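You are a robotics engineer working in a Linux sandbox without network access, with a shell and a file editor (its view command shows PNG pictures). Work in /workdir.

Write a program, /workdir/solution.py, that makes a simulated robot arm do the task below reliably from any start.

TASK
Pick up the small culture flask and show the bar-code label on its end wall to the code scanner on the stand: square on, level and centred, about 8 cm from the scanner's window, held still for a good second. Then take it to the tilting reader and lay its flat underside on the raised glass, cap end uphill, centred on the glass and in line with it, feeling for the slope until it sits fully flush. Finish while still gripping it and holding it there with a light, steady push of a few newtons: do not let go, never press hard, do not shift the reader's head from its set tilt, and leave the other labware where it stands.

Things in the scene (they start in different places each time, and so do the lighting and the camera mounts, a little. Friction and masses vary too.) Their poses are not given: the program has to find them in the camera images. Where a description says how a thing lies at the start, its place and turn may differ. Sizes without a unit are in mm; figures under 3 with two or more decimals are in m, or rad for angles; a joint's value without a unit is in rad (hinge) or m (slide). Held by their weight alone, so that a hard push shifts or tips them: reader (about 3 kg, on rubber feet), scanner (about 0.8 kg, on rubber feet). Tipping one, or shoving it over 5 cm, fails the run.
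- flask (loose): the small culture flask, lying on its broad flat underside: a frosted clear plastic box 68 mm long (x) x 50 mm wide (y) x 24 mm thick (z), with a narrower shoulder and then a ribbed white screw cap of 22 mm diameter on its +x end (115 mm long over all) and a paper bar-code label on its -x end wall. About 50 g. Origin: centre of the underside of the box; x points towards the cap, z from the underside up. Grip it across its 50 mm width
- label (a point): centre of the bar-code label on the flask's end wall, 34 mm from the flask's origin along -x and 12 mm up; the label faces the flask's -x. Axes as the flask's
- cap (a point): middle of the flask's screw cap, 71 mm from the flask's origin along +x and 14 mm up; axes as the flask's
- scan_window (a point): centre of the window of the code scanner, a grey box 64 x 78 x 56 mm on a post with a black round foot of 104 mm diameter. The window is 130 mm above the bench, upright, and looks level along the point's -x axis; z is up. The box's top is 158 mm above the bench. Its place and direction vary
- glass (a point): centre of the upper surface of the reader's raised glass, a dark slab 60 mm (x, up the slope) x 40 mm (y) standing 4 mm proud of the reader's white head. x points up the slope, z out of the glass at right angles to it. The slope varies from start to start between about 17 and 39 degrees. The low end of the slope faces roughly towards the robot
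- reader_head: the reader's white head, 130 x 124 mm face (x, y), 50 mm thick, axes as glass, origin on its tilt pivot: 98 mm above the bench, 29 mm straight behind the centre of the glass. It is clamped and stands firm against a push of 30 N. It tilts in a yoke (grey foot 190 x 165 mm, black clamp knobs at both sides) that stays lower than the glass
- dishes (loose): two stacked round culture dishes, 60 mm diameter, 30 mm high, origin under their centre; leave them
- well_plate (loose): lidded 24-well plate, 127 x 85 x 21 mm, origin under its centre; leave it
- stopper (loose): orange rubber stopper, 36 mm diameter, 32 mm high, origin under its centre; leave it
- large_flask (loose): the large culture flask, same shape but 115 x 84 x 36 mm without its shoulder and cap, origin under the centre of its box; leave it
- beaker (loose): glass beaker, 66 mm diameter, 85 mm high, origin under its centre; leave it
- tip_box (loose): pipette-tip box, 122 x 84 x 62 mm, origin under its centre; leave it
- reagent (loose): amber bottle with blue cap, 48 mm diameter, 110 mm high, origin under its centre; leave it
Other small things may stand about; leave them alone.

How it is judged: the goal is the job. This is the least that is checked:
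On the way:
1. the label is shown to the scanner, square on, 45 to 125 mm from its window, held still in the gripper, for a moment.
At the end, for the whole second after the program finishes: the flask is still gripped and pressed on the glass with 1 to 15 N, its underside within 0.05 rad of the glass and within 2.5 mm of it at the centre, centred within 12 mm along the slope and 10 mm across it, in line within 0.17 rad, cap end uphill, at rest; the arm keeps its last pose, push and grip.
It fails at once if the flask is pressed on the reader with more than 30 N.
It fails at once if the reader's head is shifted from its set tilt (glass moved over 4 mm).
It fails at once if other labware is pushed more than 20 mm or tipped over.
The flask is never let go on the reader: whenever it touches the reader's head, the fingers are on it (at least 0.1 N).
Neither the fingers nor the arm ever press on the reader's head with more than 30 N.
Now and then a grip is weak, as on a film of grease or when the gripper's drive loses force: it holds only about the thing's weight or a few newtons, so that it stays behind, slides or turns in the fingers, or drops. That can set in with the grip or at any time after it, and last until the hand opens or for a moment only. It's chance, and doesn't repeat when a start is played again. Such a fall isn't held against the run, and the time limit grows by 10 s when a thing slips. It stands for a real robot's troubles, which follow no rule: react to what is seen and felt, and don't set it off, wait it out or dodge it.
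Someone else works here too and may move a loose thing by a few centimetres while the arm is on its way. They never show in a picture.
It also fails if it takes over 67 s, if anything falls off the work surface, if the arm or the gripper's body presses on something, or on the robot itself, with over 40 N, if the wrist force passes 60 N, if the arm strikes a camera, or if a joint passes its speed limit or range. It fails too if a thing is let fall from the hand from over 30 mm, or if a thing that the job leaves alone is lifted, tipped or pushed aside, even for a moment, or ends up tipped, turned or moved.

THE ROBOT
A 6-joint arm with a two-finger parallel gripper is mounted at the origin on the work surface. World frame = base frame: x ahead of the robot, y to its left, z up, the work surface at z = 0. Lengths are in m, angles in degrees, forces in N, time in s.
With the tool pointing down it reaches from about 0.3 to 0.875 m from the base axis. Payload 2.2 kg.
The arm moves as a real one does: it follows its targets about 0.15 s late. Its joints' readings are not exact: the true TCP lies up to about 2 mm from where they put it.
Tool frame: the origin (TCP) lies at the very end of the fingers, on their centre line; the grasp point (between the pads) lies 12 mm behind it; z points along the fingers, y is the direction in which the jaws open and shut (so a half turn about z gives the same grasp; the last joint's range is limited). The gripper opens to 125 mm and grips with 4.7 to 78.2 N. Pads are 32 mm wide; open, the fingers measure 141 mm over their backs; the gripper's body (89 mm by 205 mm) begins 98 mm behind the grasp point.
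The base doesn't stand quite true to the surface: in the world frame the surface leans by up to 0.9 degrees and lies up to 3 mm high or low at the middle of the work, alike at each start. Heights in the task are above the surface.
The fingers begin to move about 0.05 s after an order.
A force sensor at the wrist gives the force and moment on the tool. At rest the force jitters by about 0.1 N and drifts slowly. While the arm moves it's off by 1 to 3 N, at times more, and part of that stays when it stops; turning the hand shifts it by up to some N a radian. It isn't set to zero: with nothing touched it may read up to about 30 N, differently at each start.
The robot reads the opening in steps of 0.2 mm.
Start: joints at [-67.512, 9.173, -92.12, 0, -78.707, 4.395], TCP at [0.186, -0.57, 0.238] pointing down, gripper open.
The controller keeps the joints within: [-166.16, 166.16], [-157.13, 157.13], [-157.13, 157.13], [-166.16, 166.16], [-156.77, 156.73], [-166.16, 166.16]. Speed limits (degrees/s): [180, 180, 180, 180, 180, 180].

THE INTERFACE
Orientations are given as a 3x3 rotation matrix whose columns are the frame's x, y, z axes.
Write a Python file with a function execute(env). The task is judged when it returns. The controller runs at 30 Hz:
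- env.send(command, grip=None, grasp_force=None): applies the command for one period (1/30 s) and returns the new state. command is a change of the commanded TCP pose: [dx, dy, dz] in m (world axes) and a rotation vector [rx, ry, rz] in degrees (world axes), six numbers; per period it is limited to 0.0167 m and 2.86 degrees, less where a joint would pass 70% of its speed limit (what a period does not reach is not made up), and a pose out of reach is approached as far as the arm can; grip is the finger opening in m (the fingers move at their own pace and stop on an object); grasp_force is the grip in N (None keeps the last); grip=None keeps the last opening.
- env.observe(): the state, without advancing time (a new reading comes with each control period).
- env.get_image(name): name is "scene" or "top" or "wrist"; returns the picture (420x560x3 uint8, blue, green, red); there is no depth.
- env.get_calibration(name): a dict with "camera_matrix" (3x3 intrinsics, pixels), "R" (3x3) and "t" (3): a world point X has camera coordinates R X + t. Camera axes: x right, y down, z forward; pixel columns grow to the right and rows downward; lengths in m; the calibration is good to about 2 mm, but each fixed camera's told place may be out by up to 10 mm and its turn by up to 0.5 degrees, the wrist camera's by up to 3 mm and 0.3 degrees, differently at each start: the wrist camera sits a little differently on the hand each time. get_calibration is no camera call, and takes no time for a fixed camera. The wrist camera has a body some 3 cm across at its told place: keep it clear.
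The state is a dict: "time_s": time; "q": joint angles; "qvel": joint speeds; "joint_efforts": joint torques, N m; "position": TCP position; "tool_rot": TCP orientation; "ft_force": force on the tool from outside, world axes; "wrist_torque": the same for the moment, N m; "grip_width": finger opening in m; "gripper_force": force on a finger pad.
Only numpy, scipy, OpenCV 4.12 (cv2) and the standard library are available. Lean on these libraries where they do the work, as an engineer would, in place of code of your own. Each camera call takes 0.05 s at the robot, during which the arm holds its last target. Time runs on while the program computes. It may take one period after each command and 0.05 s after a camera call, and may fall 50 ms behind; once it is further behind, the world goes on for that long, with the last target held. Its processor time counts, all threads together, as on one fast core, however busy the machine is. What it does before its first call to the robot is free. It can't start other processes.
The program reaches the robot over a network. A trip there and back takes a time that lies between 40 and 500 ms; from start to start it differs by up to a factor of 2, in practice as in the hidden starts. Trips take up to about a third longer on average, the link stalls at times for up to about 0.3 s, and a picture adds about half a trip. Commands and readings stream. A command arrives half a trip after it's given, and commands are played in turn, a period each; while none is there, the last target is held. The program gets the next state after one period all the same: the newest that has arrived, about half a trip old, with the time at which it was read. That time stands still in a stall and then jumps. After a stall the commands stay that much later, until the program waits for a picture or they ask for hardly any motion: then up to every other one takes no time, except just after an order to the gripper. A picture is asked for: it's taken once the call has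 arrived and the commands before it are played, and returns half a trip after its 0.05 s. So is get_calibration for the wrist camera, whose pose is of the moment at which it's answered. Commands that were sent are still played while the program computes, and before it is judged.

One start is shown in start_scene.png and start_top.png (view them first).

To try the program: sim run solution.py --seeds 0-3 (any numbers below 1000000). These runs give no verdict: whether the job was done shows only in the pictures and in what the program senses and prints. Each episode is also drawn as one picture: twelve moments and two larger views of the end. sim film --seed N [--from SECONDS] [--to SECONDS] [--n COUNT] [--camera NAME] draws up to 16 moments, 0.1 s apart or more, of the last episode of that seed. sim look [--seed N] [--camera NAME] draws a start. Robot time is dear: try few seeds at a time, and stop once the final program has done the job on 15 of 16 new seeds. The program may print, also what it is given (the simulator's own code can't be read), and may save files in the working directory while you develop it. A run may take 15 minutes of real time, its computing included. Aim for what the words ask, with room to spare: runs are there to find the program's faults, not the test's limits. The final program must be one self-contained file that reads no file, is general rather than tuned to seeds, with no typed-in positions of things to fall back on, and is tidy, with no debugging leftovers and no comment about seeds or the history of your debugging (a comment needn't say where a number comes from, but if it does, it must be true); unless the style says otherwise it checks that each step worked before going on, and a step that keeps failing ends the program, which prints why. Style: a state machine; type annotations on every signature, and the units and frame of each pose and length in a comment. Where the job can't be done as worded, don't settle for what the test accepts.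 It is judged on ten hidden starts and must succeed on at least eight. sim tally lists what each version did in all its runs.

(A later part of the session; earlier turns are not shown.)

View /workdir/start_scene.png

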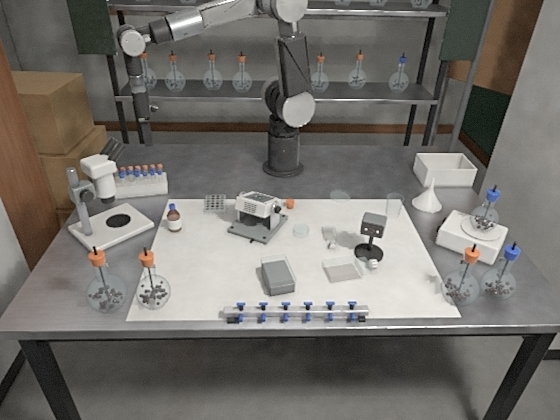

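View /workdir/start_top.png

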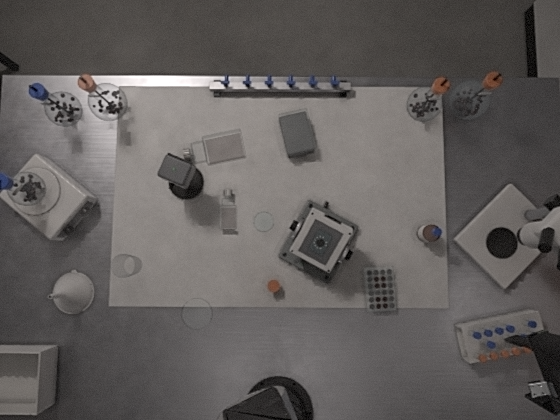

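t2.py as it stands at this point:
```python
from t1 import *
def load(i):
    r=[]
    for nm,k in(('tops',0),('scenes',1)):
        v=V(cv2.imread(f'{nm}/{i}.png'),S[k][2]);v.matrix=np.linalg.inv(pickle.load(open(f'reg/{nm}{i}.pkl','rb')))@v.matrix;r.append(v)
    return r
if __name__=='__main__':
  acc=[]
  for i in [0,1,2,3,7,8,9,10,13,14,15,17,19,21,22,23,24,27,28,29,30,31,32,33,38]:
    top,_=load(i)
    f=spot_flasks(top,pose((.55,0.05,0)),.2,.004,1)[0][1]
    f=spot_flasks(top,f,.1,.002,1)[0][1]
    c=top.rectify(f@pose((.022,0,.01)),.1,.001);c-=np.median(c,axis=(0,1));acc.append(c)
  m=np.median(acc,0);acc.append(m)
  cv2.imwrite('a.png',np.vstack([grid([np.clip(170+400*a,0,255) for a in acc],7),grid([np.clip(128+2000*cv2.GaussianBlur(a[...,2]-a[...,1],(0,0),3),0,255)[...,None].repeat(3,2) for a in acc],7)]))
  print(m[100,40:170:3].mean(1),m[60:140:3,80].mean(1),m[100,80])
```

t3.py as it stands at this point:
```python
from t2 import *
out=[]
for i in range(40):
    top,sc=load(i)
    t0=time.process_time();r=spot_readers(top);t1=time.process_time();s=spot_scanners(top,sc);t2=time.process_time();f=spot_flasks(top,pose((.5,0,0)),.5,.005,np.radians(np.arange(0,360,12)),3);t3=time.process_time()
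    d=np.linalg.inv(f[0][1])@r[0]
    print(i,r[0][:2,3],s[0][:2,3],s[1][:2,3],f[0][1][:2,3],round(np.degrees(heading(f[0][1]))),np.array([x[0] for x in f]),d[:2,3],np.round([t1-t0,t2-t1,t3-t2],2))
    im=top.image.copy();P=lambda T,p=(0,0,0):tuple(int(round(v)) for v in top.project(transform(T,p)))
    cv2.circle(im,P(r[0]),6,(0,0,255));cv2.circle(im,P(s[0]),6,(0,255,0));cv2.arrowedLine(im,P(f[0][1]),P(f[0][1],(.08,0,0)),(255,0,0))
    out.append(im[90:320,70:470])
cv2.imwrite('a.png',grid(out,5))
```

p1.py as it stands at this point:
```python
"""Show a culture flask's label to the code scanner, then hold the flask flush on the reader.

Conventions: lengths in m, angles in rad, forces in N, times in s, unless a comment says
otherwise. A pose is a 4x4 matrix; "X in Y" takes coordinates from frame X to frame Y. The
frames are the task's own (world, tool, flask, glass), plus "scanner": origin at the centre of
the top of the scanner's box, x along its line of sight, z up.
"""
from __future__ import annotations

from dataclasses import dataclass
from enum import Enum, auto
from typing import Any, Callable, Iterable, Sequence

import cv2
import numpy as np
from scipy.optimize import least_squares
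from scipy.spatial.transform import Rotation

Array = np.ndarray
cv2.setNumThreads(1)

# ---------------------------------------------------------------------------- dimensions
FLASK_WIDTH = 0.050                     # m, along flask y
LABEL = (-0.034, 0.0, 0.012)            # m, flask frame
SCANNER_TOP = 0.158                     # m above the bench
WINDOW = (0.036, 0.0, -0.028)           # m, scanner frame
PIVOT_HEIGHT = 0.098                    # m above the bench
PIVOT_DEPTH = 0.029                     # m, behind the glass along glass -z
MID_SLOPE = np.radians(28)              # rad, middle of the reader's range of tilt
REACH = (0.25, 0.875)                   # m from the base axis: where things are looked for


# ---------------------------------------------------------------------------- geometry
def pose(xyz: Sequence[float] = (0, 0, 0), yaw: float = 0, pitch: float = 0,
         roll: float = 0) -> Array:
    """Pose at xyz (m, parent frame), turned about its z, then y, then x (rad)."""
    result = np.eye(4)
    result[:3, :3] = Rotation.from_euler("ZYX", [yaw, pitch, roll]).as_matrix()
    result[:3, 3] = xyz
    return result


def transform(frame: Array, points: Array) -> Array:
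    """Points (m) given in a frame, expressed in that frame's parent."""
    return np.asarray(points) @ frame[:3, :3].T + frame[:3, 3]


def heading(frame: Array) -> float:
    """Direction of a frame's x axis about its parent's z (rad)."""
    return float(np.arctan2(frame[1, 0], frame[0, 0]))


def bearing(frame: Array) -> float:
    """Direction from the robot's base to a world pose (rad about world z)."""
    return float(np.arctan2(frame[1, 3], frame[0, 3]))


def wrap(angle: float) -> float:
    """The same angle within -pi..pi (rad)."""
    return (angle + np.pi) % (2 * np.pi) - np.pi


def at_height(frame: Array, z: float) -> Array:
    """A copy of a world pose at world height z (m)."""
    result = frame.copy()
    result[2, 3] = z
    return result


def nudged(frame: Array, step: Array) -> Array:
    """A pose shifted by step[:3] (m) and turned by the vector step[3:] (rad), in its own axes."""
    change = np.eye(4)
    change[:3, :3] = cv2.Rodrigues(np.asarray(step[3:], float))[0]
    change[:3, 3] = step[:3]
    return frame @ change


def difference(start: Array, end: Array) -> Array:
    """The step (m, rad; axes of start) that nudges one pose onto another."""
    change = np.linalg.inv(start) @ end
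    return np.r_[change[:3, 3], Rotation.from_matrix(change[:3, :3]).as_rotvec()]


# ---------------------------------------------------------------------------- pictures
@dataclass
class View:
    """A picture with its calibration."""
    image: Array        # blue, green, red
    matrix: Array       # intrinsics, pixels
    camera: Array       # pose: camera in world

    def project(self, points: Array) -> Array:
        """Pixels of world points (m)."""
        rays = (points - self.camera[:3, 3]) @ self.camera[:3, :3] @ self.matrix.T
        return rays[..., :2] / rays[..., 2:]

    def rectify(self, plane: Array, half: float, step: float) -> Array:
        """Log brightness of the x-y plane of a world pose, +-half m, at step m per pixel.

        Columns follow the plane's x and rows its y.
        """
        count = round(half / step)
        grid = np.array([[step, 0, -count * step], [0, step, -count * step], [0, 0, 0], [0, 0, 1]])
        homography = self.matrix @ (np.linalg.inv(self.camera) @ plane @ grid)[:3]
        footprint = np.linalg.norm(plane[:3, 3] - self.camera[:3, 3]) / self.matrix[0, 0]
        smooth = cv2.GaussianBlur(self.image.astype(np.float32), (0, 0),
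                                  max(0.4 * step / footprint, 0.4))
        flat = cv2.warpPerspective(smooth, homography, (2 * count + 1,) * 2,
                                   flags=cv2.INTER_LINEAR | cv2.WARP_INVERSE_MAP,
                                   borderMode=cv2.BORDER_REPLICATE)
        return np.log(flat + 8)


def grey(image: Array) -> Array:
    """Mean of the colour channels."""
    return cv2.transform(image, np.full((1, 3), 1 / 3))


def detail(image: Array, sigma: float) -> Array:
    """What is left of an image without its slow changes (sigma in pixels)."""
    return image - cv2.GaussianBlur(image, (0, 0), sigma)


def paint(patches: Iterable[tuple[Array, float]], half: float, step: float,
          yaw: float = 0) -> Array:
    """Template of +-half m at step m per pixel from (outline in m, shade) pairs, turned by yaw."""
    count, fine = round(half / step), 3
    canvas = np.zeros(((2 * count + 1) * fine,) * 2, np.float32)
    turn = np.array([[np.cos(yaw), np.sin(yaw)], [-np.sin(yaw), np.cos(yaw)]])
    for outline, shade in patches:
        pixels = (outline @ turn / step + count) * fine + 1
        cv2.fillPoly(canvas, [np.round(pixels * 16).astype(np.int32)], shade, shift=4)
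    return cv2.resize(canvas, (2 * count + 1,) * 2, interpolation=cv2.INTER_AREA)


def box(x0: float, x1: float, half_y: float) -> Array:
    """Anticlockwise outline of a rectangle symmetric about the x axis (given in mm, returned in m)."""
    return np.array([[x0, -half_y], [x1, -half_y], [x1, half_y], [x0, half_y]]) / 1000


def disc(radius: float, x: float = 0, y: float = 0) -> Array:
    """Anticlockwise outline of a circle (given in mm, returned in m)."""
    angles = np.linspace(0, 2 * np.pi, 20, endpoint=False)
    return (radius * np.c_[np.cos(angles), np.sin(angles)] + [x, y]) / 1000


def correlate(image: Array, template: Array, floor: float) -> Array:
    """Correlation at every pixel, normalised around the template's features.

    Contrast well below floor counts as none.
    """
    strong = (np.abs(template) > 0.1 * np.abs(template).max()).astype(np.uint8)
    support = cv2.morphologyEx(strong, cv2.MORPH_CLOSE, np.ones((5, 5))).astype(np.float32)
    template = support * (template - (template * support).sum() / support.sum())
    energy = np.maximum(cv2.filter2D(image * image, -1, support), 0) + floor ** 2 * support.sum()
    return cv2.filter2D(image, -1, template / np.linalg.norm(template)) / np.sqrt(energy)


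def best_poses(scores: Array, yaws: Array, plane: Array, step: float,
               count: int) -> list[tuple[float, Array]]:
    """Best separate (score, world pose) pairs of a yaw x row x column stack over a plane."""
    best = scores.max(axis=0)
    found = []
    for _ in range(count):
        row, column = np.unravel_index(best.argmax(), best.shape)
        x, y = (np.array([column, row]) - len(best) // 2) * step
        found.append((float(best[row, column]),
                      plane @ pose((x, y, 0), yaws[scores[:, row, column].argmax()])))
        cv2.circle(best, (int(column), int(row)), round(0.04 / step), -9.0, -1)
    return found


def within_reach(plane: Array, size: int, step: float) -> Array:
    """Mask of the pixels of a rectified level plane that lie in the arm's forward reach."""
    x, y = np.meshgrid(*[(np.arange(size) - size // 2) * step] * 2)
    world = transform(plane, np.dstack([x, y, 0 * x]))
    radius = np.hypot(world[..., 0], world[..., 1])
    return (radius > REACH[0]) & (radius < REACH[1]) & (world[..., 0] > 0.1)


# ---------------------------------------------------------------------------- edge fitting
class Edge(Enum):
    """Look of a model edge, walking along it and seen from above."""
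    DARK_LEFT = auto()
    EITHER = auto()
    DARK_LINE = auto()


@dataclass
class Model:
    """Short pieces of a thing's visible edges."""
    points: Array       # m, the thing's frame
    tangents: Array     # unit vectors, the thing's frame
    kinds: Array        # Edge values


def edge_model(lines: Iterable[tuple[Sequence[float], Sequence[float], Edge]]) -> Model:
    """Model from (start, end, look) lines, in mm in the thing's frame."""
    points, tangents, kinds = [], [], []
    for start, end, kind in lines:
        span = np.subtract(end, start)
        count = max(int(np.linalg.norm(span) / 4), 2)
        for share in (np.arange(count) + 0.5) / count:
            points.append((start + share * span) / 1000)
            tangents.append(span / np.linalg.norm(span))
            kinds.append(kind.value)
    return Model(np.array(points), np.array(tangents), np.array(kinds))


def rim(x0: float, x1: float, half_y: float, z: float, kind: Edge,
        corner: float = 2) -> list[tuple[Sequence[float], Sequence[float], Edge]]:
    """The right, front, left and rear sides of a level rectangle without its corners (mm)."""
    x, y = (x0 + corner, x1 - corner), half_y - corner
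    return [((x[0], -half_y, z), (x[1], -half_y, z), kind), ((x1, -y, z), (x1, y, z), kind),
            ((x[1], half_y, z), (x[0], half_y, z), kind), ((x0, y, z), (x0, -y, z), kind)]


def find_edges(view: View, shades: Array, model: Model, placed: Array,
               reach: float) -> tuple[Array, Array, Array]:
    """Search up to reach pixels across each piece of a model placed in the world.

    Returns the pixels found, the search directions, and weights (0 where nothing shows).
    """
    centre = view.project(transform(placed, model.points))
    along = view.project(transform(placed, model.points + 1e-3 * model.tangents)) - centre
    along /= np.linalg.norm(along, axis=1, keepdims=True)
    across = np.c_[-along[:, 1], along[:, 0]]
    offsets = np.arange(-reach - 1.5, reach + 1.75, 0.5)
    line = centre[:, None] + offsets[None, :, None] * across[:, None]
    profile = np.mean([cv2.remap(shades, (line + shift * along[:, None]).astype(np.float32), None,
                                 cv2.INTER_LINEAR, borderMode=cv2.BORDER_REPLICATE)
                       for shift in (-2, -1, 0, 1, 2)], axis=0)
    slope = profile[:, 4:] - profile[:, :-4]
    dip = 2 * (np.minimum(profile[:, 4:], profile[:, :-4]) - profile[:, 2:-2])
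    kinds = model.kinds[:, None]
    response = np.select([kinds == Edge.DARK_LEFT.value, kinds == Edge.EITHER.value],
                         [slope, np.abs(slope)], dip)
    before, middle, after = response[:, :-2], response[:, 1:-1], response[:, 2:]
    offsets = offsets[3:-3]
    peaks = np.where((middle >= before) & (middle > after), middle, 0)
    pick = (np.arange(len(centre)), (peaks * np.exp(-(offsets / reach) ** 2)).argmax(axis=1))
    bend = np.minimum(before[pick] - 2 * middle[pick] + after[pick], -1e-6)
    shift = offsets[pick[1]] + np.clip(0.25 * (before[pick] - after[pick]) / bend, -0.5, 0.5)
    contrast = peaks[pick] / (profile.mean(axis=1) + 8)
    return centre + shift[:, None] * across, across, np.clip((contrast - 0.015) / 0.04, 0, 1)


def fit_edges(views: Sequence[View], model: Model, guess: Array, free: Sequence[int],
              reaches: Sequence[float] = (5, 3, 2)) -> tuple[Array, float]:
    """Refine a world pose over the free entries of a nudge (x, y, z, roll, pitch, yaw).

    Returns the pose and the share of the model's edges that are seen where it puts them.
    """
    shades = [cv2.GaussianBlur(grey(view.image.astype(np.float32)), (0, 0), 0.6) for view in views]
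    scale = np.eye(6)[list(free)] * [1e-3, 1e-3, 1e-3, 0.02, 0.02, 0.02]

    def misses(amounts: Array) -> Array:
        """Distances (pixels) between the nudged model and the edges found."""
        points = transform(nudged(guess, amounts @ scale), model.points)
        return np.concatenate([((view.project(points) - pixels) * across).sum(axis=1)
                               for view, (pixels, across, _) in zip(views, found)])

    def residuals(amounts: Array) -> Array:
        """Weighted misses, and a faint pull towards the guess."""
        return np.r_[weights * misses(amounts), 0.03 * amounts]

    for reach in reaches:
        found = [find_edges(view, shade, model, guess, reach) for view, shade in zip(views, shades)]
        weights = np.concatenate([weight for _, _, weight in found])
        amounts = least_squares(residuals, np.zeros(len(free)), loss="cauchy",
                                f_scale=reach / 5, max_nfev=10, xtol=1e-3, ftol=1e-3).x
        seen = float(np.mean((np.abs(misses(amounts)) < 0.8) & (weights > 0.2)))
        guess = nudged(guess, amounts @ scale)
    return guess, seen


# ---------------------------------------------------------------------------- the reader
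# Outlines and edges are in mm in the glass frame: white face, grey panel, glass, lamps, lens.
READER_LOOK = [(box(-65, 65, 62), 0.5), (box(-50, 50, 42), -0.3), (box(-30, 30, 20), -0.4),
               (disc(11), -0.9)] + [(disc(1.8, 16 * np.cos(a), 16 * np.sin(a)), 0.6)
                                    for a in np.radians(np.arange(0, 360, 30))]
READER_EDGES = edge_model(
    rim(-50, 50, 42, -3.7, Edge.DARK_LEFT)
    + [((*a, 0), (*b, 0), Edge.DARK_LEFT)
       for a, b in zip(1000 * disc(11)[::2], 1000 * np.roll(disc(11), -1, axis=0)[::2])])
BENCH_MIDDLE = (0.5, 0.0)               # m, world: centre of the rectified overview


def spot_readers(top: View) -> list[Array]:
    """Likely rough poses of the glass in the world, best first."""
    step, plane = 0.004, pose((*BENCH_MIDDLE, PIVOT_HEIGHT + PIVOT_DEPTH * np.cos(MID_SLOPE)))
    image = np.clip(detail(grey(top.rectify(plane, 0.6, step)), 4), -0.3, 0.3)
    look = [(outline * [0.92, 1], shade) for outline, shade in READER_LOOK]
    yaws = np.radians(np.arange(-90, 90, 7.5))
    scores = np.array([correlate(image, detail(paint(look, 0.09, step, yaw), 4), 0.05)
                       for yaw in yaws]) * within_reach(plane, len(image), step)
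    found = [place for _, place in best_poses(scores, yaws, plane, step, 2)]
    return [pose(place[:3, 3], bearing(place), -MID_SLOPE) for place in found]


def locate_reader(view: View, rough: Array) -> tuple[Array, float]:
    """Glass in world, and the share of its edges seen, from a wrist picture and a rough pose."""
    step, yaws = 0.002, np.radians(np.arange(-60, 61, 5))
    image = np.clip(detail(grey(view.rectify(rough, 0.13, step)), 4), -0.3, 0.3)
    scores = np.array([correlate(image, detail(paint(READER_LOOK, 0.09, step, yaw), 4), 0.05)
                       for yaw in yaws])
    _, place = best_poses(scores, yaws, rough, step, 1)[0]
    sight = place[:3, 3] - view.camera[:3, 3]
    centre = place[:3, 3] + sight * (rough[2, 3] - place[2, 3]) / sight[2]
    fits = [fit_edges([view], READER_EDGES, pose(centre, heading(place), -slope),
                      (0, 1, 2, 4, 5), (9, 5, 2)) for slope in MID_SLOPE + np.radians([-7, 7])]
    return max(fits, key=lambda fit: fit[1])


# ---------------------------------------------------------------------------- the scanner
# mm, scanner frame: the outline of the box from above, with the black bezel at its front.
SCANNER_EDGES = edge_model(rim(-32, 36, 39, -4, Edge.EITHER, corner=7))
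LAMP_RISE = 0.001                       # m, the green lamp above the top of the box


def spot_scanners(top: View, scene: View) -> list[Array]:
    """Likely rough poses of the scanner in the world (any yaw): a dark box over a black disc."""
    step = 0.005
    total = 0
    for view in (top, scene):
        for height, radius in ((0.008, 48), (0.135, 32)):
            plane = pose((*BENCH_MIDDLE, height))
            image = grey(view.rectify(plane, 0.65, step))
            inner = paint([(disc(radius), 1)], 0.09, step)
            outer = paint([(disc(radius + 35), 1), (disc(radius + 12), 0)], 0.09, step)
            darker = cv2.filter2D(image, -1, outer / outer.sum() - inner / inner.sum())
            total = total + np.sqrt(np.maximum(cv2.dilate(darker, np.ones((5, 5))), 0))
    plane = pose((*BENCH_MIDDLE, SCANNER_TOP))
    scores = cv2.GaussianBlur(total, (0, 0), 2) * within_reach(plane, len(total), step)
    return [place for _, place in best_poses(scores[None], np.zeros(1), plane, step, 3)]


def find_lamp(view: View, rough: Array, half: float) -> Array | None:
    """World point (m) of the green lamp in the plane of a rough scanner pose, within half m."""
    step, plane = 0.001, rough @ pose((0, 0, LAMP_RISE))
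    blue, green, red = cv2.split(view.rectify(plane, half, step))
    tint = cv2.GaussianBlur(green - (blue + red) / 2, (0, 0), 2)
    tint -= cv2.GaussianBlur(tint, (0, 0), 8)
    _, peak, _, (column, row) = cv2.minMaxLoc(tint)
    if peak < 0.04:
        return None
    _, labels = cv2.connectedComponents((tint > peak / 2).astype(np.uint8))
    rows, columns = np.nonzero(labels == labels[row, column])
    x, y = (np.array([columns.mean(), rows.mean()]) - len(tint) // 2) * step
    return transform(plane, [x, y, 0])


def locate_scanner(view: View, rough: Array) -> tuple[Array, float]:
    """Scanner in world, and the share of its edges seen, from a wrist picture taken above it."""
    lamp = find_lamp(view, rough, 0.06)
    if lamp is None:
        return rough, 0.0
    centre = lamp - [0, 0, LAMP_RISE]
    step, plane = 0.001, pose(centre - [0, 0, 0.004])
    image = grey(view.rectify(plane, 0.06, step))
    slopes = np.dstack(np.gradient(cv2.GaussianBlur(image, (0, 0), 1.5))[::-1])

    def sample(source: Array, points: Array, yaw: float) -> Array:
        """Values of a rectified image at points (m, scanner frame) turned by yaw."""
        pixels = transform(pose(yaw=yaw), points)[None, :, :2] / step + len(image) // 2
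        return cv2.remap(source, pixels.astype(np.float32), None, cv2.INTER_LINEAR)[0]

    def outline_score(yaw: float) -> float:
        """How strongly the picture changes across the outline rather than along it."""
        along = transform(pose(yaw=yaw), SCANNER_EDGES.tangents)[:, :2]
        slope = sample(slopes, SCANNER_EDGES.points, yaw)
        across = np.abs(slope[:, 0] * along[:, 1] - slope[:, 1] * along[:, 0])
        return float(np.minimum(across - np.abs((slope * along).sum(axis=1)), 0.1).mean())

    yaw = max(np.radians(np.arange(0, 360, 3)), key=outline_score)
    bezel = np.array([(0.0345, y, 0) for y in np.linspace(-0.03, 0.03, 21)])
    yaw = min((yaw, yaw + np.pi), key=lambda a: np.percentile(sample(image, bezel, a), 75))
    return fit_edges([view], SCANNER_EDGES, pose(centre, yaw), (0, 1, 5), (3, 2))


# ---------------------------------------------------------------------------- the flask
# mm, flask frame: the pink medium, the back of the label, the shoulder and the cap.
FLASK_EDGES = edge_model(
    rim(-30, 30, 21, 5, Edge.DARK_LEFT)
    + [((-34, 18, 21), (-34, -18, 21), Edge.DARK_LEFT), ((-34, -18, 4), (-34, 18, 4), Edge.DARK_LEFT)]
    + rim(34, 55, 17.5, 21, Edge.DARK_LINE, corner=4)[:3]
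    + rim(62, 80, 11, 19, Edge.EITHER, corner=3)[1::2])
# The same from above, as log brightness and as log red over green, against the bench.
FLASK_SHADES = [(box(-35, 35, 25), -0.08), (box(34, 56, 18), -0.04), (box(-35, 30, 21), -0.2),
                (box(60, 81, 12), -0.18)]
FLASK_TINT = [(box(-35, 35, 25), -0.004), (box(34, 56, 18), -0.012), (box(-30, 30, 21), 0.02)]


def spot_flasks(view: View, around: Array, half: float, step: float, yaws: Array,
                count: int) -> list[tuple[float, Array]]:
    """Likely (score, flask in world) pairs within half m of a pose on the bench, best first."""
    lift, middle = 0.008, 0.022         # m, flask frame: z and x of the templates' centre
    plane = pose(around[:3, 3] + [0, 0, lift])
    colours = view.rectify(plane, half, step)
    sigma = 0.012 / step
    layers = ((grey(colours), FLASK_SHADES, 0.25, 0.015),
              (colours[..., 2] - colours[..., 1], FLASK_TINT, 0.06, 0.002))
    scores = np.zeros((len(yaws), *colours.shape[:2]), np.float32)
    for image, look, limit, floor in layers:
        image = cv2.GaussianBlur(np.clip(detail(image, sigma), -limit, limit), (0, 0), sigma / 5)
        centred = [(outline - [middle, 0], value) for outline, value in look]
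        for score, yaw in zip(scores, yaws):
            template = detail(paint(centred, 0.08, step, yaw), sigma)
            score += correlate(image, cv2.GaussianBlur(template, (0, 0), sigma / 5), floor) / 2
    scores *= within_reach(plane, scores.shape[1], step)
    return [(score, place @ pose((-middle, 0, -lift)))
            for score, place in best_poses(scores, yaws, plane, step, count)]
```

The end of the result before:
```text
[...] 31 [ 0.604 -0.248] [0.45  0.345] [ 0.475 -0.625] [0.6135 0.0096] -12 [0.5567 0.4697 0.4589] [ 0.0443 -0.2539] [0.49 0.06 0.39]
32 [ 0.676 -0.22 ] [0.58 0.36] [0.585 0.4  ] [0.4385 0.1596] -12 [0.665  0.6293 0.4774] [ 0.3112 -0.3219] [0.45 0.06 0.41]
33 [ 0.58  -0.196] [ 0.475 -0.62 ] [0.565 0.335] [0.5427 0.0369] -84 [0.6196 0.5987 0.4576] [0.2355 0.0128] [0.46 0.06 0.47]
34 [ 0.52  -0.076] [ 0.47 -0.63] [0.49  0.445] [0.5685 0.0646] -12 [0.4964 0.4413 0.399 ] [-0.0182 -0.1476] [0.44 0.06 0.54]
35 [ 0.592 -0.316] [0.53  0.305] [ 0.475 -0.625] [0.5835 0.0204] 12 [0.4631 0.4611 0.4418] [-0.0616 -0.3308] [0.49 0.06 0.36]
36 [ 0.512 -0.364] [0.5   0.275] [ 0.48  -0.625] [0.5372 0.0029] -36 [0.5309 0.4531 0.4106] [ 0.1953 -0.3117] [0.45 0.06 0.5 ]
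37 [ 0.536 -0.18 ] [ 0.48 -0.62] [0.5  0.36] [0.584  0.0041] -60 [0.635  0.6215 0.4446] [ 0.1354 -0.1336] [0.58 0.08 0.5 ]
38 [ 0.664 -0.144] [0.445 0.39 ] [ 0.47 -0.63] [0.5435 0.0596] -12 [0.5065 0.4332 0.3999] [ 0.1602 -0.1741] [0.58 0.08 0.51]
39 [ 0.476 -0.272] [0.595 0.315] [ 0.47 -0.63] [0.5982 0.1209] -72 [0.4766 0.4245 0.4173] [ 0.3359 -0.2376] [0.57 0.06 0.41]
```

```bash
cd /workdir; cat > t4.py <<'E'
from t2 import *
top,_=load(0)
c=top.rectify(pose((.5715,.083,.008)),.08,.002);sg=6
a=[]
for img,look,l in((grey(c),FLASK_SHADES,.25),(c[...,2]-c[...,1],FLASK_TINT,.06)):
  im=cv2.GaussianBlur(np.clip(detail(img,sg),-l,l),(0,0),sg/5)
  p=paint([(o-[.022,0],v) for o,v in look],.08,.002,.2);t=cv2.GaussianBlur(detail(p,sg),(0,0),sg/5)
  print(correlate(im,t,.002).max(),np.corrcoef(im.ravel(),t.ravel())[0,1],p.min(),p.max())
  a+=[cv2.resize(128+x/l*300,None,fx=5,fy=5,interpolation=0) for x in (im,p,t)]
cv2.imwrite('a.png',np.clip(grid(a,3),0,255).astype('uint8'))
E
python3 t4.py
```

View /workdir/a.png

```text
0.6149969 0.5181564876233373 -0.2 0.0
0.7104959 0.663495528598298 -0.012 0.02
```

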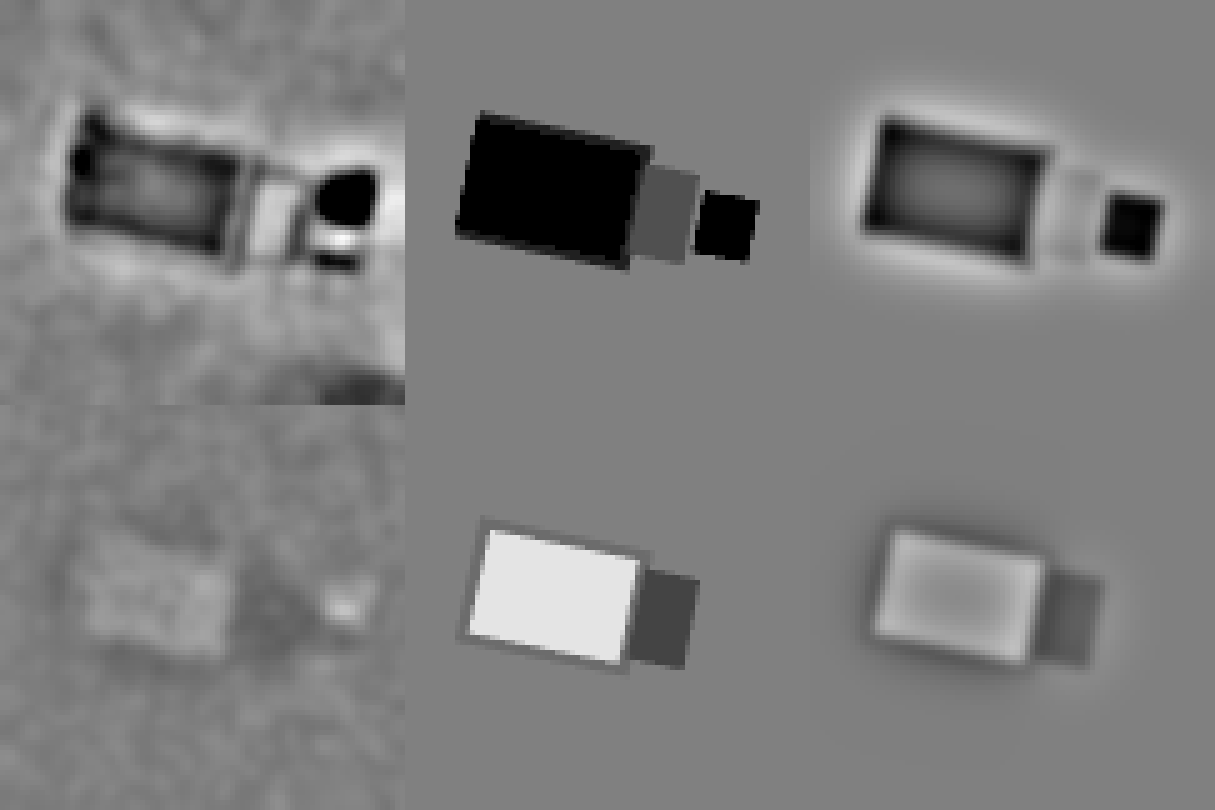

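```bash
cd /workdir; python3 - <<'E'
s=open('p1.py').read()
a=s.index('def correlate');b=s.index('def best_poses')
s=s[:a]+'''def correlate(image: Array, template: Array, same_contrast: bool = False) -> Array:
    """Likeness (up to 1) of a template at every pixel, judged around the template's features.

    With same_contrast, the image must match the template's contrast as well as its shape.
    """
    strong = (np.abs(template) > 0.08 * np.abs(template).max()).astype(np.uint8)
    support = cv2.morphologyEx(strong, cv2.MORPH_CLOSE, np.ones((5, 5))).astype(np.float32)
    template = support * (template - (template * support).sum() / support.sum())
    product = cv2.filter2D(image, -1, template)
    own, seen = float((template ** 2).sum()), np.maximum(cv2.filter2D(image ** 2, -1, support), 0)
    return 2 * product / (own + seen) if same_contrast else product / np.sqrt(own * (seen + own / 20))


'''+s[b:]
s=s.replace("4), 0.05)","4))")
s=s.replace("sigma = 0.012 / step","sigma, blur = SG / step, BL / step").replace("sigma / 5","blur")
s=s.replace("FLASK_SHADES, 0.25, 0.015)","FLASK_SHADES, L1)").replace("FLASK_TINT, 0.06, 0.002)","FLASK_TINT, L2)").replace("limit, floor in","limit in").replace("blur), floor) / 2","blur), True) / 2").replace("paint(centred, 0.08,","paint(centred, 0.09,")
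s+="SG,BL,L1,L2=.02,.004,.4,.1\n"
open('p1.py','w').write(s)
E
python3 t3.py | awk '{$2=$3=$4=$5=$6=$7="";print}'
```

View /workdir/a.png

```text
0       0.475 -0.62 ] [0.5535 0.0754] 12 [0.8013 0.748 0.545 ] [-0.1107 -0.4175] [0.62 0.09 0.54]
1       [0.53 0.455] [0.5222 0.1229] -36 [0.7818 0.7173 0.5996] [ 0.1075 -0.1925] [0.62 0.09 0.55]
2       0.475 -0.625] [ 0.599 -0.0059] -60 [0.7813 0.7484 0.5299] [ 0.2953 -0.1647] [0.58 0.08 0.51]
3       0.48 -0.625] [0.639 0.0891] -60 [0.8366 0.7988 0.5415] [ 0.3397 -0.2458] [0.6 0.09 0.52]
4       0.475 -0.625] [0.758 0.28 ] 0 [0.6212 0.5739 0.5608] [-0.19 -0.424] [0.6 0.09 0.52]
5       [ 0.475 -0.62 ] [ 0.6072 -0.0271] -36 [0.6162 0.5748 0.5386] [ 0.0029 -0.1523] [0.62 0.09 0.55]
6       [0.55 0.38] [ 0.4427 -0.0931] -84 [0.6962 0.5671 0.5661] [0.075 0.1503] [0.58 0.07 0.51]
7       [0.535 0.415] [0.564 0.0141] -60 [0.8043 0.7117 0.566 ] [ 0.1603 -0.1665] [0.59 0.08 0.53]
8       0.485 -0.635] [0.489 0.0841] -60 [0.7661 0.6322 0.5809] [ 0.3733 -0.0735] [0.57 0.08 0.54]
9       [ 0.475 -0.625] [0.7073 0.0519] -96 [0.7911 0.72 0.5523] [ 0.2661 -0.0075] [0.5 0.08 0.38]
10       ] [0.585 0.375] [0.5799 0.0339] -24 [0.7222 0.6525 0.5748] [ 0.1127 -0.2628] [0.55 0.08 0.49]
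11       0.47 -0.625] [ 0.5399 -0.0461] -24 [0.6565 0.5738 0.5461] [ 0.1431 -0.1836] [0.55 0.08 0.44]
12       [0.58 0.36] [0.544 0.1741] -60 [0.7072 0.5415 0.5395] [ 0.4458 -0.128 ] [0.55 0.06 0.44]
13       0.475 -0.625] [0.5982 0.1109] -72 [0.6807 0.6489 0.5361] [ 0.2486 -0.1504] [0.48 0.07 0.46]
14       [0.48 0.475] [0.5622 0.0179] -36 [0.6836 0.5888 0.5409] [ 0.0666 -0.1567] [0.6 0.08 0.51]
15       0.465 -0.63 ] [0.6072 0.0029] -36 [0.7803 0.6352 0.5207] [-0.0004 -0.1819] [0.63 0.08 0.53]
16       [ 0.48 -0.65] [0.629 0.0741] -60 [0.7483 0.6166 0.554 ] [ 0.2614 -0.2953] [0.53 0.06 0.5 ]
17       0.475 -0.62 ] [0.6982 0.1509] -72 [0.7863 0.7186 0.5498] [ 0.3929 -0.3277] [0.55 0.09 0.53]
18       -0.625] [0.595 0.345] [0.5599 0.1461] 24 [0.5657 0.5514 0.5472] [-0.055 -0.3105] [0.61 0.09 0.54]
19       0.485 -0.65 ] [0.5522 0.0829] -36 [0.7938 0.6836 0.506 ] [ 0.2658 -0.2505] [0.55 0.07 0.51]
20       0.32 ] [0.434 0.0891] -60 [0.8186 0.6784 0.5365] [ 0.3662 -0.0798] [0.54 0.06 0.41]
21       [ 0.475 -0.625] [ 0.5285 -0.0054] -12 [0.6979 0.5601 0.514 ] [ 0.0844 -0.1687] [0.59 0.08 0.52]
22       0.475 -0.625] [0.6322 0.0929] -36 [0.7837 0.7028 0.5487] [ 0.1676 -0.3194] [0.6 0.09 0.53]
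23       0.475 -0.625] [0.4673 0.0169] -96 [0.8316 0.6818 0.5251] [0.2439 0.0987] [0.54 0.07 0.5 ]
24       0.48 -0.625] [0.5449 0.1511] 24 [0.7478 0.6162 0.5259] [-0.144 -0.272] [0.6 0.09 0.55]
25       [ 0.465 -0.635] [ 0.6882 -0.0191] -72 [0.6313 0.557 0.4973] [ 0.2395 -0.2757] [0.63 0.08 0.53]
26       0.48 -0.62] [0.6049 0.0561] 24 [0.705 0.5887 0.5863] [-0.276 -0.2931] [0.63 0.1 0.54]
27       [ 0.475 -0.62 ] [0.533 0.16 ] 0 [0.6837 0.5641 0.5356] [ 0.043 -0.364] [0.63 0.09 0.55]
28       0.47 -0.63] [0.5349 0.1511] 24 [0.7351 0.6757 0.5264] [-0.0166 -0.2368] [0.55 0.08 0.51]
29       [ 0.475 -0.625] [0.5735 0.1654] 12 [0.7084 0.5805 0.568 ] [-0.1302 -0.3745] [0.58 0.07 0.57]
30       [ 0.48 -0.65] [0.6285 0.0654] 12 [0.8132 0.7037 0.5718] [-0.1908 -0.2799] [0.58 0.07 0.38]
31       0.475 -0.625] [0.6135 0.0096] -12 [0.7181 0.5953 0.5903] [ 0.0443 -0.2539] [0.6 0.09 0.52]
32       [0.585 0.4 ] [0.4335 0.1596] -12 [0.7913 0.6956 0.5271] [ 0.3161 -0.3209] [0.53 0.09 0.47]
33       ] [0.565 0.335] [0.5427 0.0369] -84 [0.8082 0.7432 0.5151] [0.2355 0.0128] [0.52 0.06 0.52]
34       [0.49 0.445] [0.5735 0.0646] -12 [0.6133 0.5057 0.4891] [-0.0231 -0.1486] [0.61 0.09 0.51]
35       0.475 -0.625] [0.583 0.02 ] 0 [0.6119 0.5519 0.5224] [ 0.009 -0.336] [0.62 0.09 0.58]
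36       0.48 -0.625] [0.5372 0.0029] -36 [0.7144 0.627 0.5241] [ 0.1953 -0.3117] [0.65 0.09 0.57]
37       -0.62] [0.5 0.36] [0.584 0.0041] -60 [0.7697 0.7338 0.5636] [ 0.1354 -0.1336] [0.65 0.09 0.58]
38       [ 0.47 -0.63] [0.5385 0.0646] -12 [0.7014 0.5596 0.5156] [ 0.1661 -0.1779] [0.65 0.09 0.58]
39       0.47 -0.63] [0.5982 0.1209] -72 [0.6997 0.5558 0.5252] [ 0.3359 -0.2376] [0.58 0.1 0.53]
```

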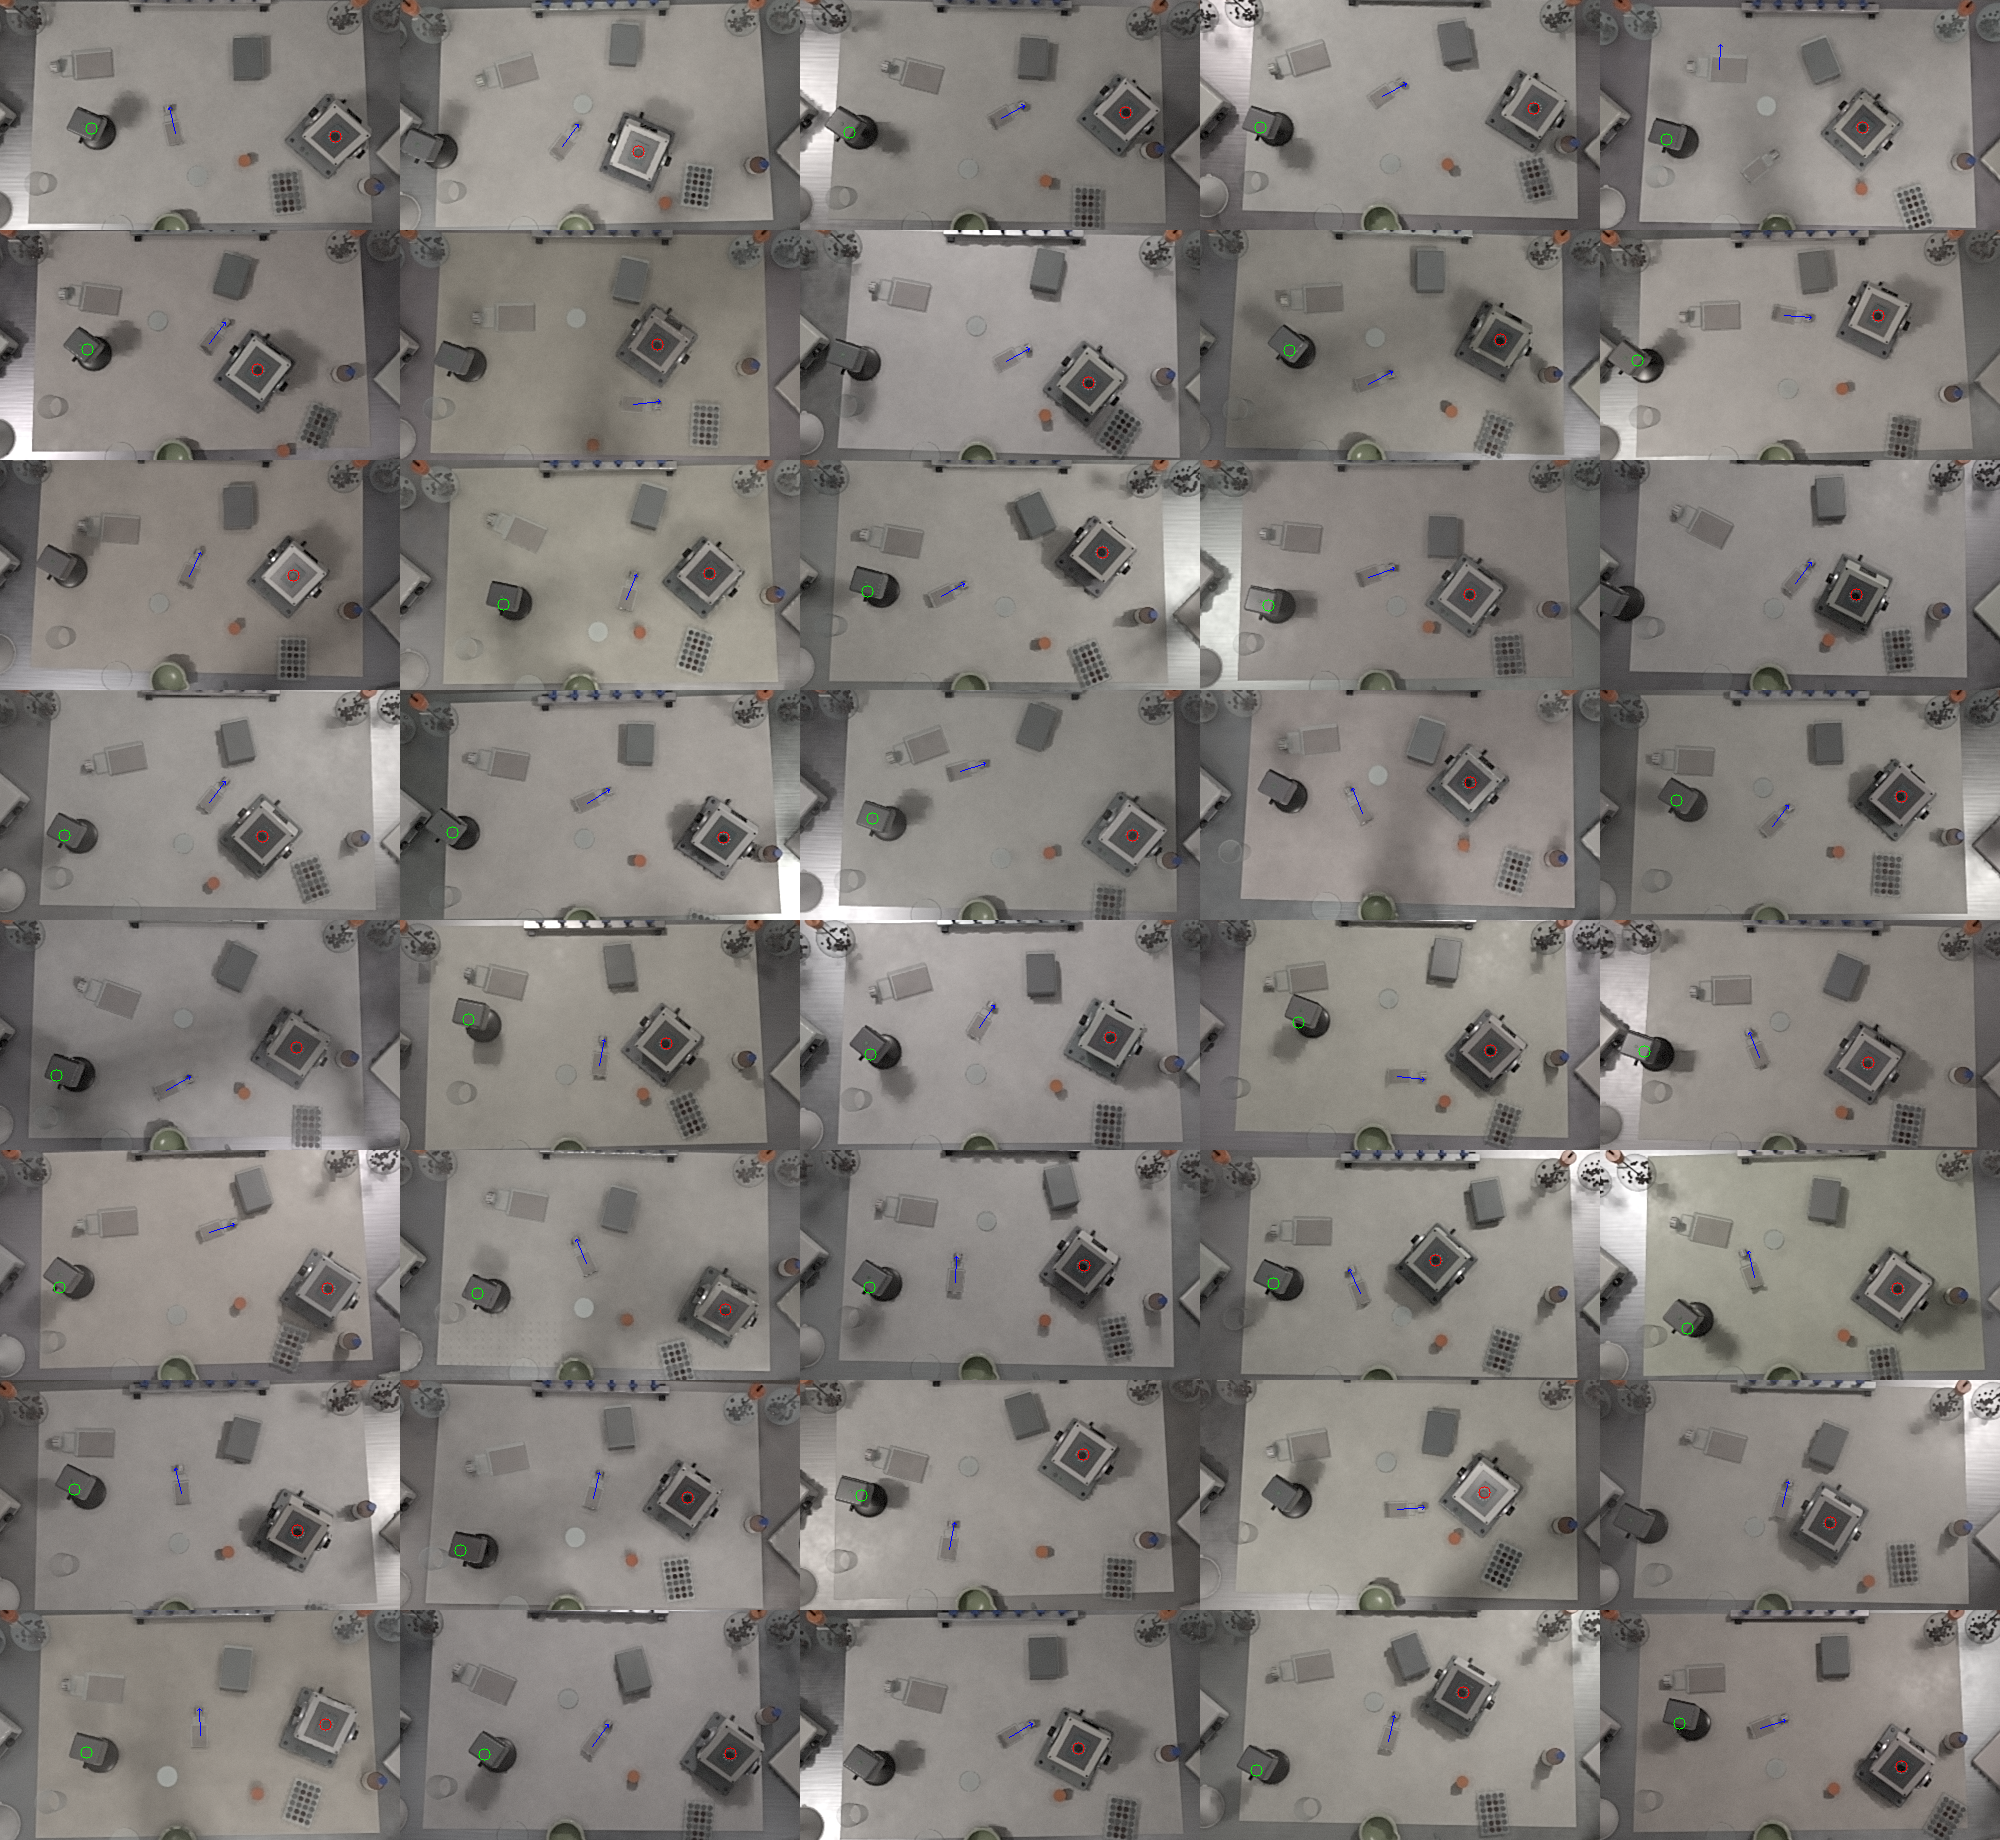

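```bash
cd /workdir; cat > t5.py <<'E'
from t2 import *
import p1,itertools
Y=np.radians(np.arange(0,360,12))
L=[load(i) for i in range(40)]
GT=[spot_flasks(t,pose((.55,.05,0)) if i!=4 else pose((.42,.12,0)),.25 if i!=4 else .15,.005,Y,1)[0][1] for i,(t,_) in enumerate(L)]
sh0,ti0=p1.FLASK_SHADES,p1.FLASK_TINT
for sg,bl,l1,l2,a,b in [(.02,.004,.4,.1,1,1),(.02,.004,.4,.1,.7,.7),(.02,.004,.4,.1,.8,1),(.03,.004,.4,.1,.8,.8),(.015,.003,.4,.1,.8,.8),(.02,.004,.2,.1,.8,.8),(.02,.002,.4,.1,.8,.8)]:
  p1.SG,p1.BL,p1.L1,p1.L2=sg,bl,l1,l2;p1.FLASK_SHADES=[(o,v*a) for o,v in sh0];p1.FLASK_TINT=[(o,v*b) for o,v in ti0]
  m=[]
  for (t,_),g in zip(L,GT):
    f=spot_flasks(t,pose((.5,0,0)),.5,.005,Y,5)
    near=[np.linalg.norm(x[1][:2,3]-g[:2,3])<.06 for x in f]
    m.append(max([x[0] for x,n in zip(f,near) if n]+[0])-max(x[0] for x,n in zip(f,near) if not n))
  print(sg,bl,l1,l2,a,b,np.sort(m)[:6],np.median(m))
for i in (1,6,7,10,14,18,33,34,37,0,24,16):
  top,scene=L[i];step=.005;T=[]
  for view in (top, scene):
        for height, radius in ((0.008, 48), (0.135, 32)):
            plane = pose((*BENCH_MIDDLE, height))
            image = grey(view.rectify(plane, 0.65, step))
            inner = paint([(disc(radius), 1)], 0.09, step)
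            outer = paint([(disc(radius + 35), 1), (disc(radius + 12), 0)], 0.09, step)
            T.append(cv2.dilate(cv2.filter2D(image, -1, outer / outer.sum() - inner / inner.sum()),np.ones((5,5))))
  print(i,[(s[:2,3],np.array([t[round(s[1,3]/step)+130,round((s[0,3]-.5)/step)+130] for t in T]).round(2)) for s in spot_scanners(top,scene)[:2]])
E
python3 t5.py
```

```text
0.02 0.004 0.4 0.1 1 1 [-0.0473  0.0144  0.06    0.0776  0.0827  0.0948] 0.18552947044372559
0.02 0.004 0.4 0.1 0.7 0.7 [-0.0379 -0.0257  0.0182  0.0265  0.0471  0.0567] 0.14157989621162415
0.02 0.004 0.4 0.1 0.8 1 [-0.0556 -0.0056  0.0469  0.0555  0.0619  0.0655] 0.15676835179328918
0.03 0.004 0.4 0.1 0.8 0.8 [0.0065 0.019  0.0407 0.0514 0.0551 0.0585] 0.22030237317085266
0.015 0.003 0.4 0.1 0.8 0.8 [-0.0503 -0.0087  0.0246  0.0368  0.046   0.0478] 0.13311412930488586
0.02 0.004 0.2 0.1 0.8 0.8 [-0.0401  0.0053  0.073   0.0769  0.0788  0.0845] 0.18109962344169617
0.02 0.002 0.4 0.1 0.8 0.8 [-0.0542 -0.0113  0.0361  0.044   0.0576  0.0695] 0.1366582214832306
1 [(array([ 0.475, -0.625]), array([1.07, 0.41, 0.64, 0.44], dtype=float32)), (array([0.53 , 0.455]), array([0.51, 0.23, 0.33, 0.84], dtype=float32))]
6 [(array([ 0.47 , -0.625]), array([0.76, 0.28, 0.46, 0.46], dtype=float32)), (array([0.55, 0.38]), array([0.52, 0.11, 0.52, 0.58], dtype=float32))]
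7 [(array([ 0.48 , -0.625]), array([0.85, 0.38, 0.34, 0.32], dtype=float32)), (array([0.535, 0.415]), array([0.68, 0.25, 0.46, 0.22], dtype=float32))]
10 [(array([ 0.475, -0.62 ]), array([1.01, 0.36, 0.33, 0.31], dtype=float32)), (array([0.585, 0.375]), array([0.45, 0.1 , 0.36, 0.67], dtype=float32))]
14 [(array([ 0.475, -0.625]), array([0.91, 0.27, 0.44, 0.21], dtype=float32)), (array([0.48 , 0.475]), array([0.58, 0.35, 0.23, 0.07], dtype=float32))]
18 [(array([ 0.475, -0.625]), array([1.03, 0.33, 0.57, 0.4 ], dtype=float32)), (array([0.595, 0.345]), array([0.61, 0.34, 0.55, 0.54], dtype=float32))]
33 [(array([ 0.475, -0.62 ]), array([0.85, 0.36, 0.33, 0.34], dtype=float32)), (array([0.565, 0.335]), array([0.53, 0.22, 0.3 , 0.52], dtype=float32))]
34 [(array([ 0.47, -0.63]), array([0.69, 0.23, 0.38, 0.31], dtype=float32)), (array([0.49 , 0.445]), array([0.46, 0.12, 0.53, 0.34], dtype=float32))]
37 [(array([ 0.48, -0.62]), array([0.85, 0.61, 0.28, 0.32], dtype=float32)), (array([0.5 , 0.36]), array([0.69, 0.41, 0.35, 0.43], dtype=float32))]
0 [(array([0.555, 0.275]), array([0.55, 0.38, 0.42, 0.64], dtype=float32)), (array([ 0.475, -0.62 ]), array([0.84, 0.52, 0.29, 0.33], dtype=float32))]
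24 [(array([0.54 , 0.425]), array([0.99, 0.55, 0.87, 0.59], dtype=float32)), (array([ 0.48 , -0.625]), array([1.01, 0.39, 0.68, 0.37], dtype=float32))]
16 [(array([0.54 , 0.415]), array([0.54, 0.41, 0.67, 0.51], dtype=float32)), (array([ 0.48, -0.65]), array([0.59, 0.1 , 0.73, 0.45], dtype=float32))]
```

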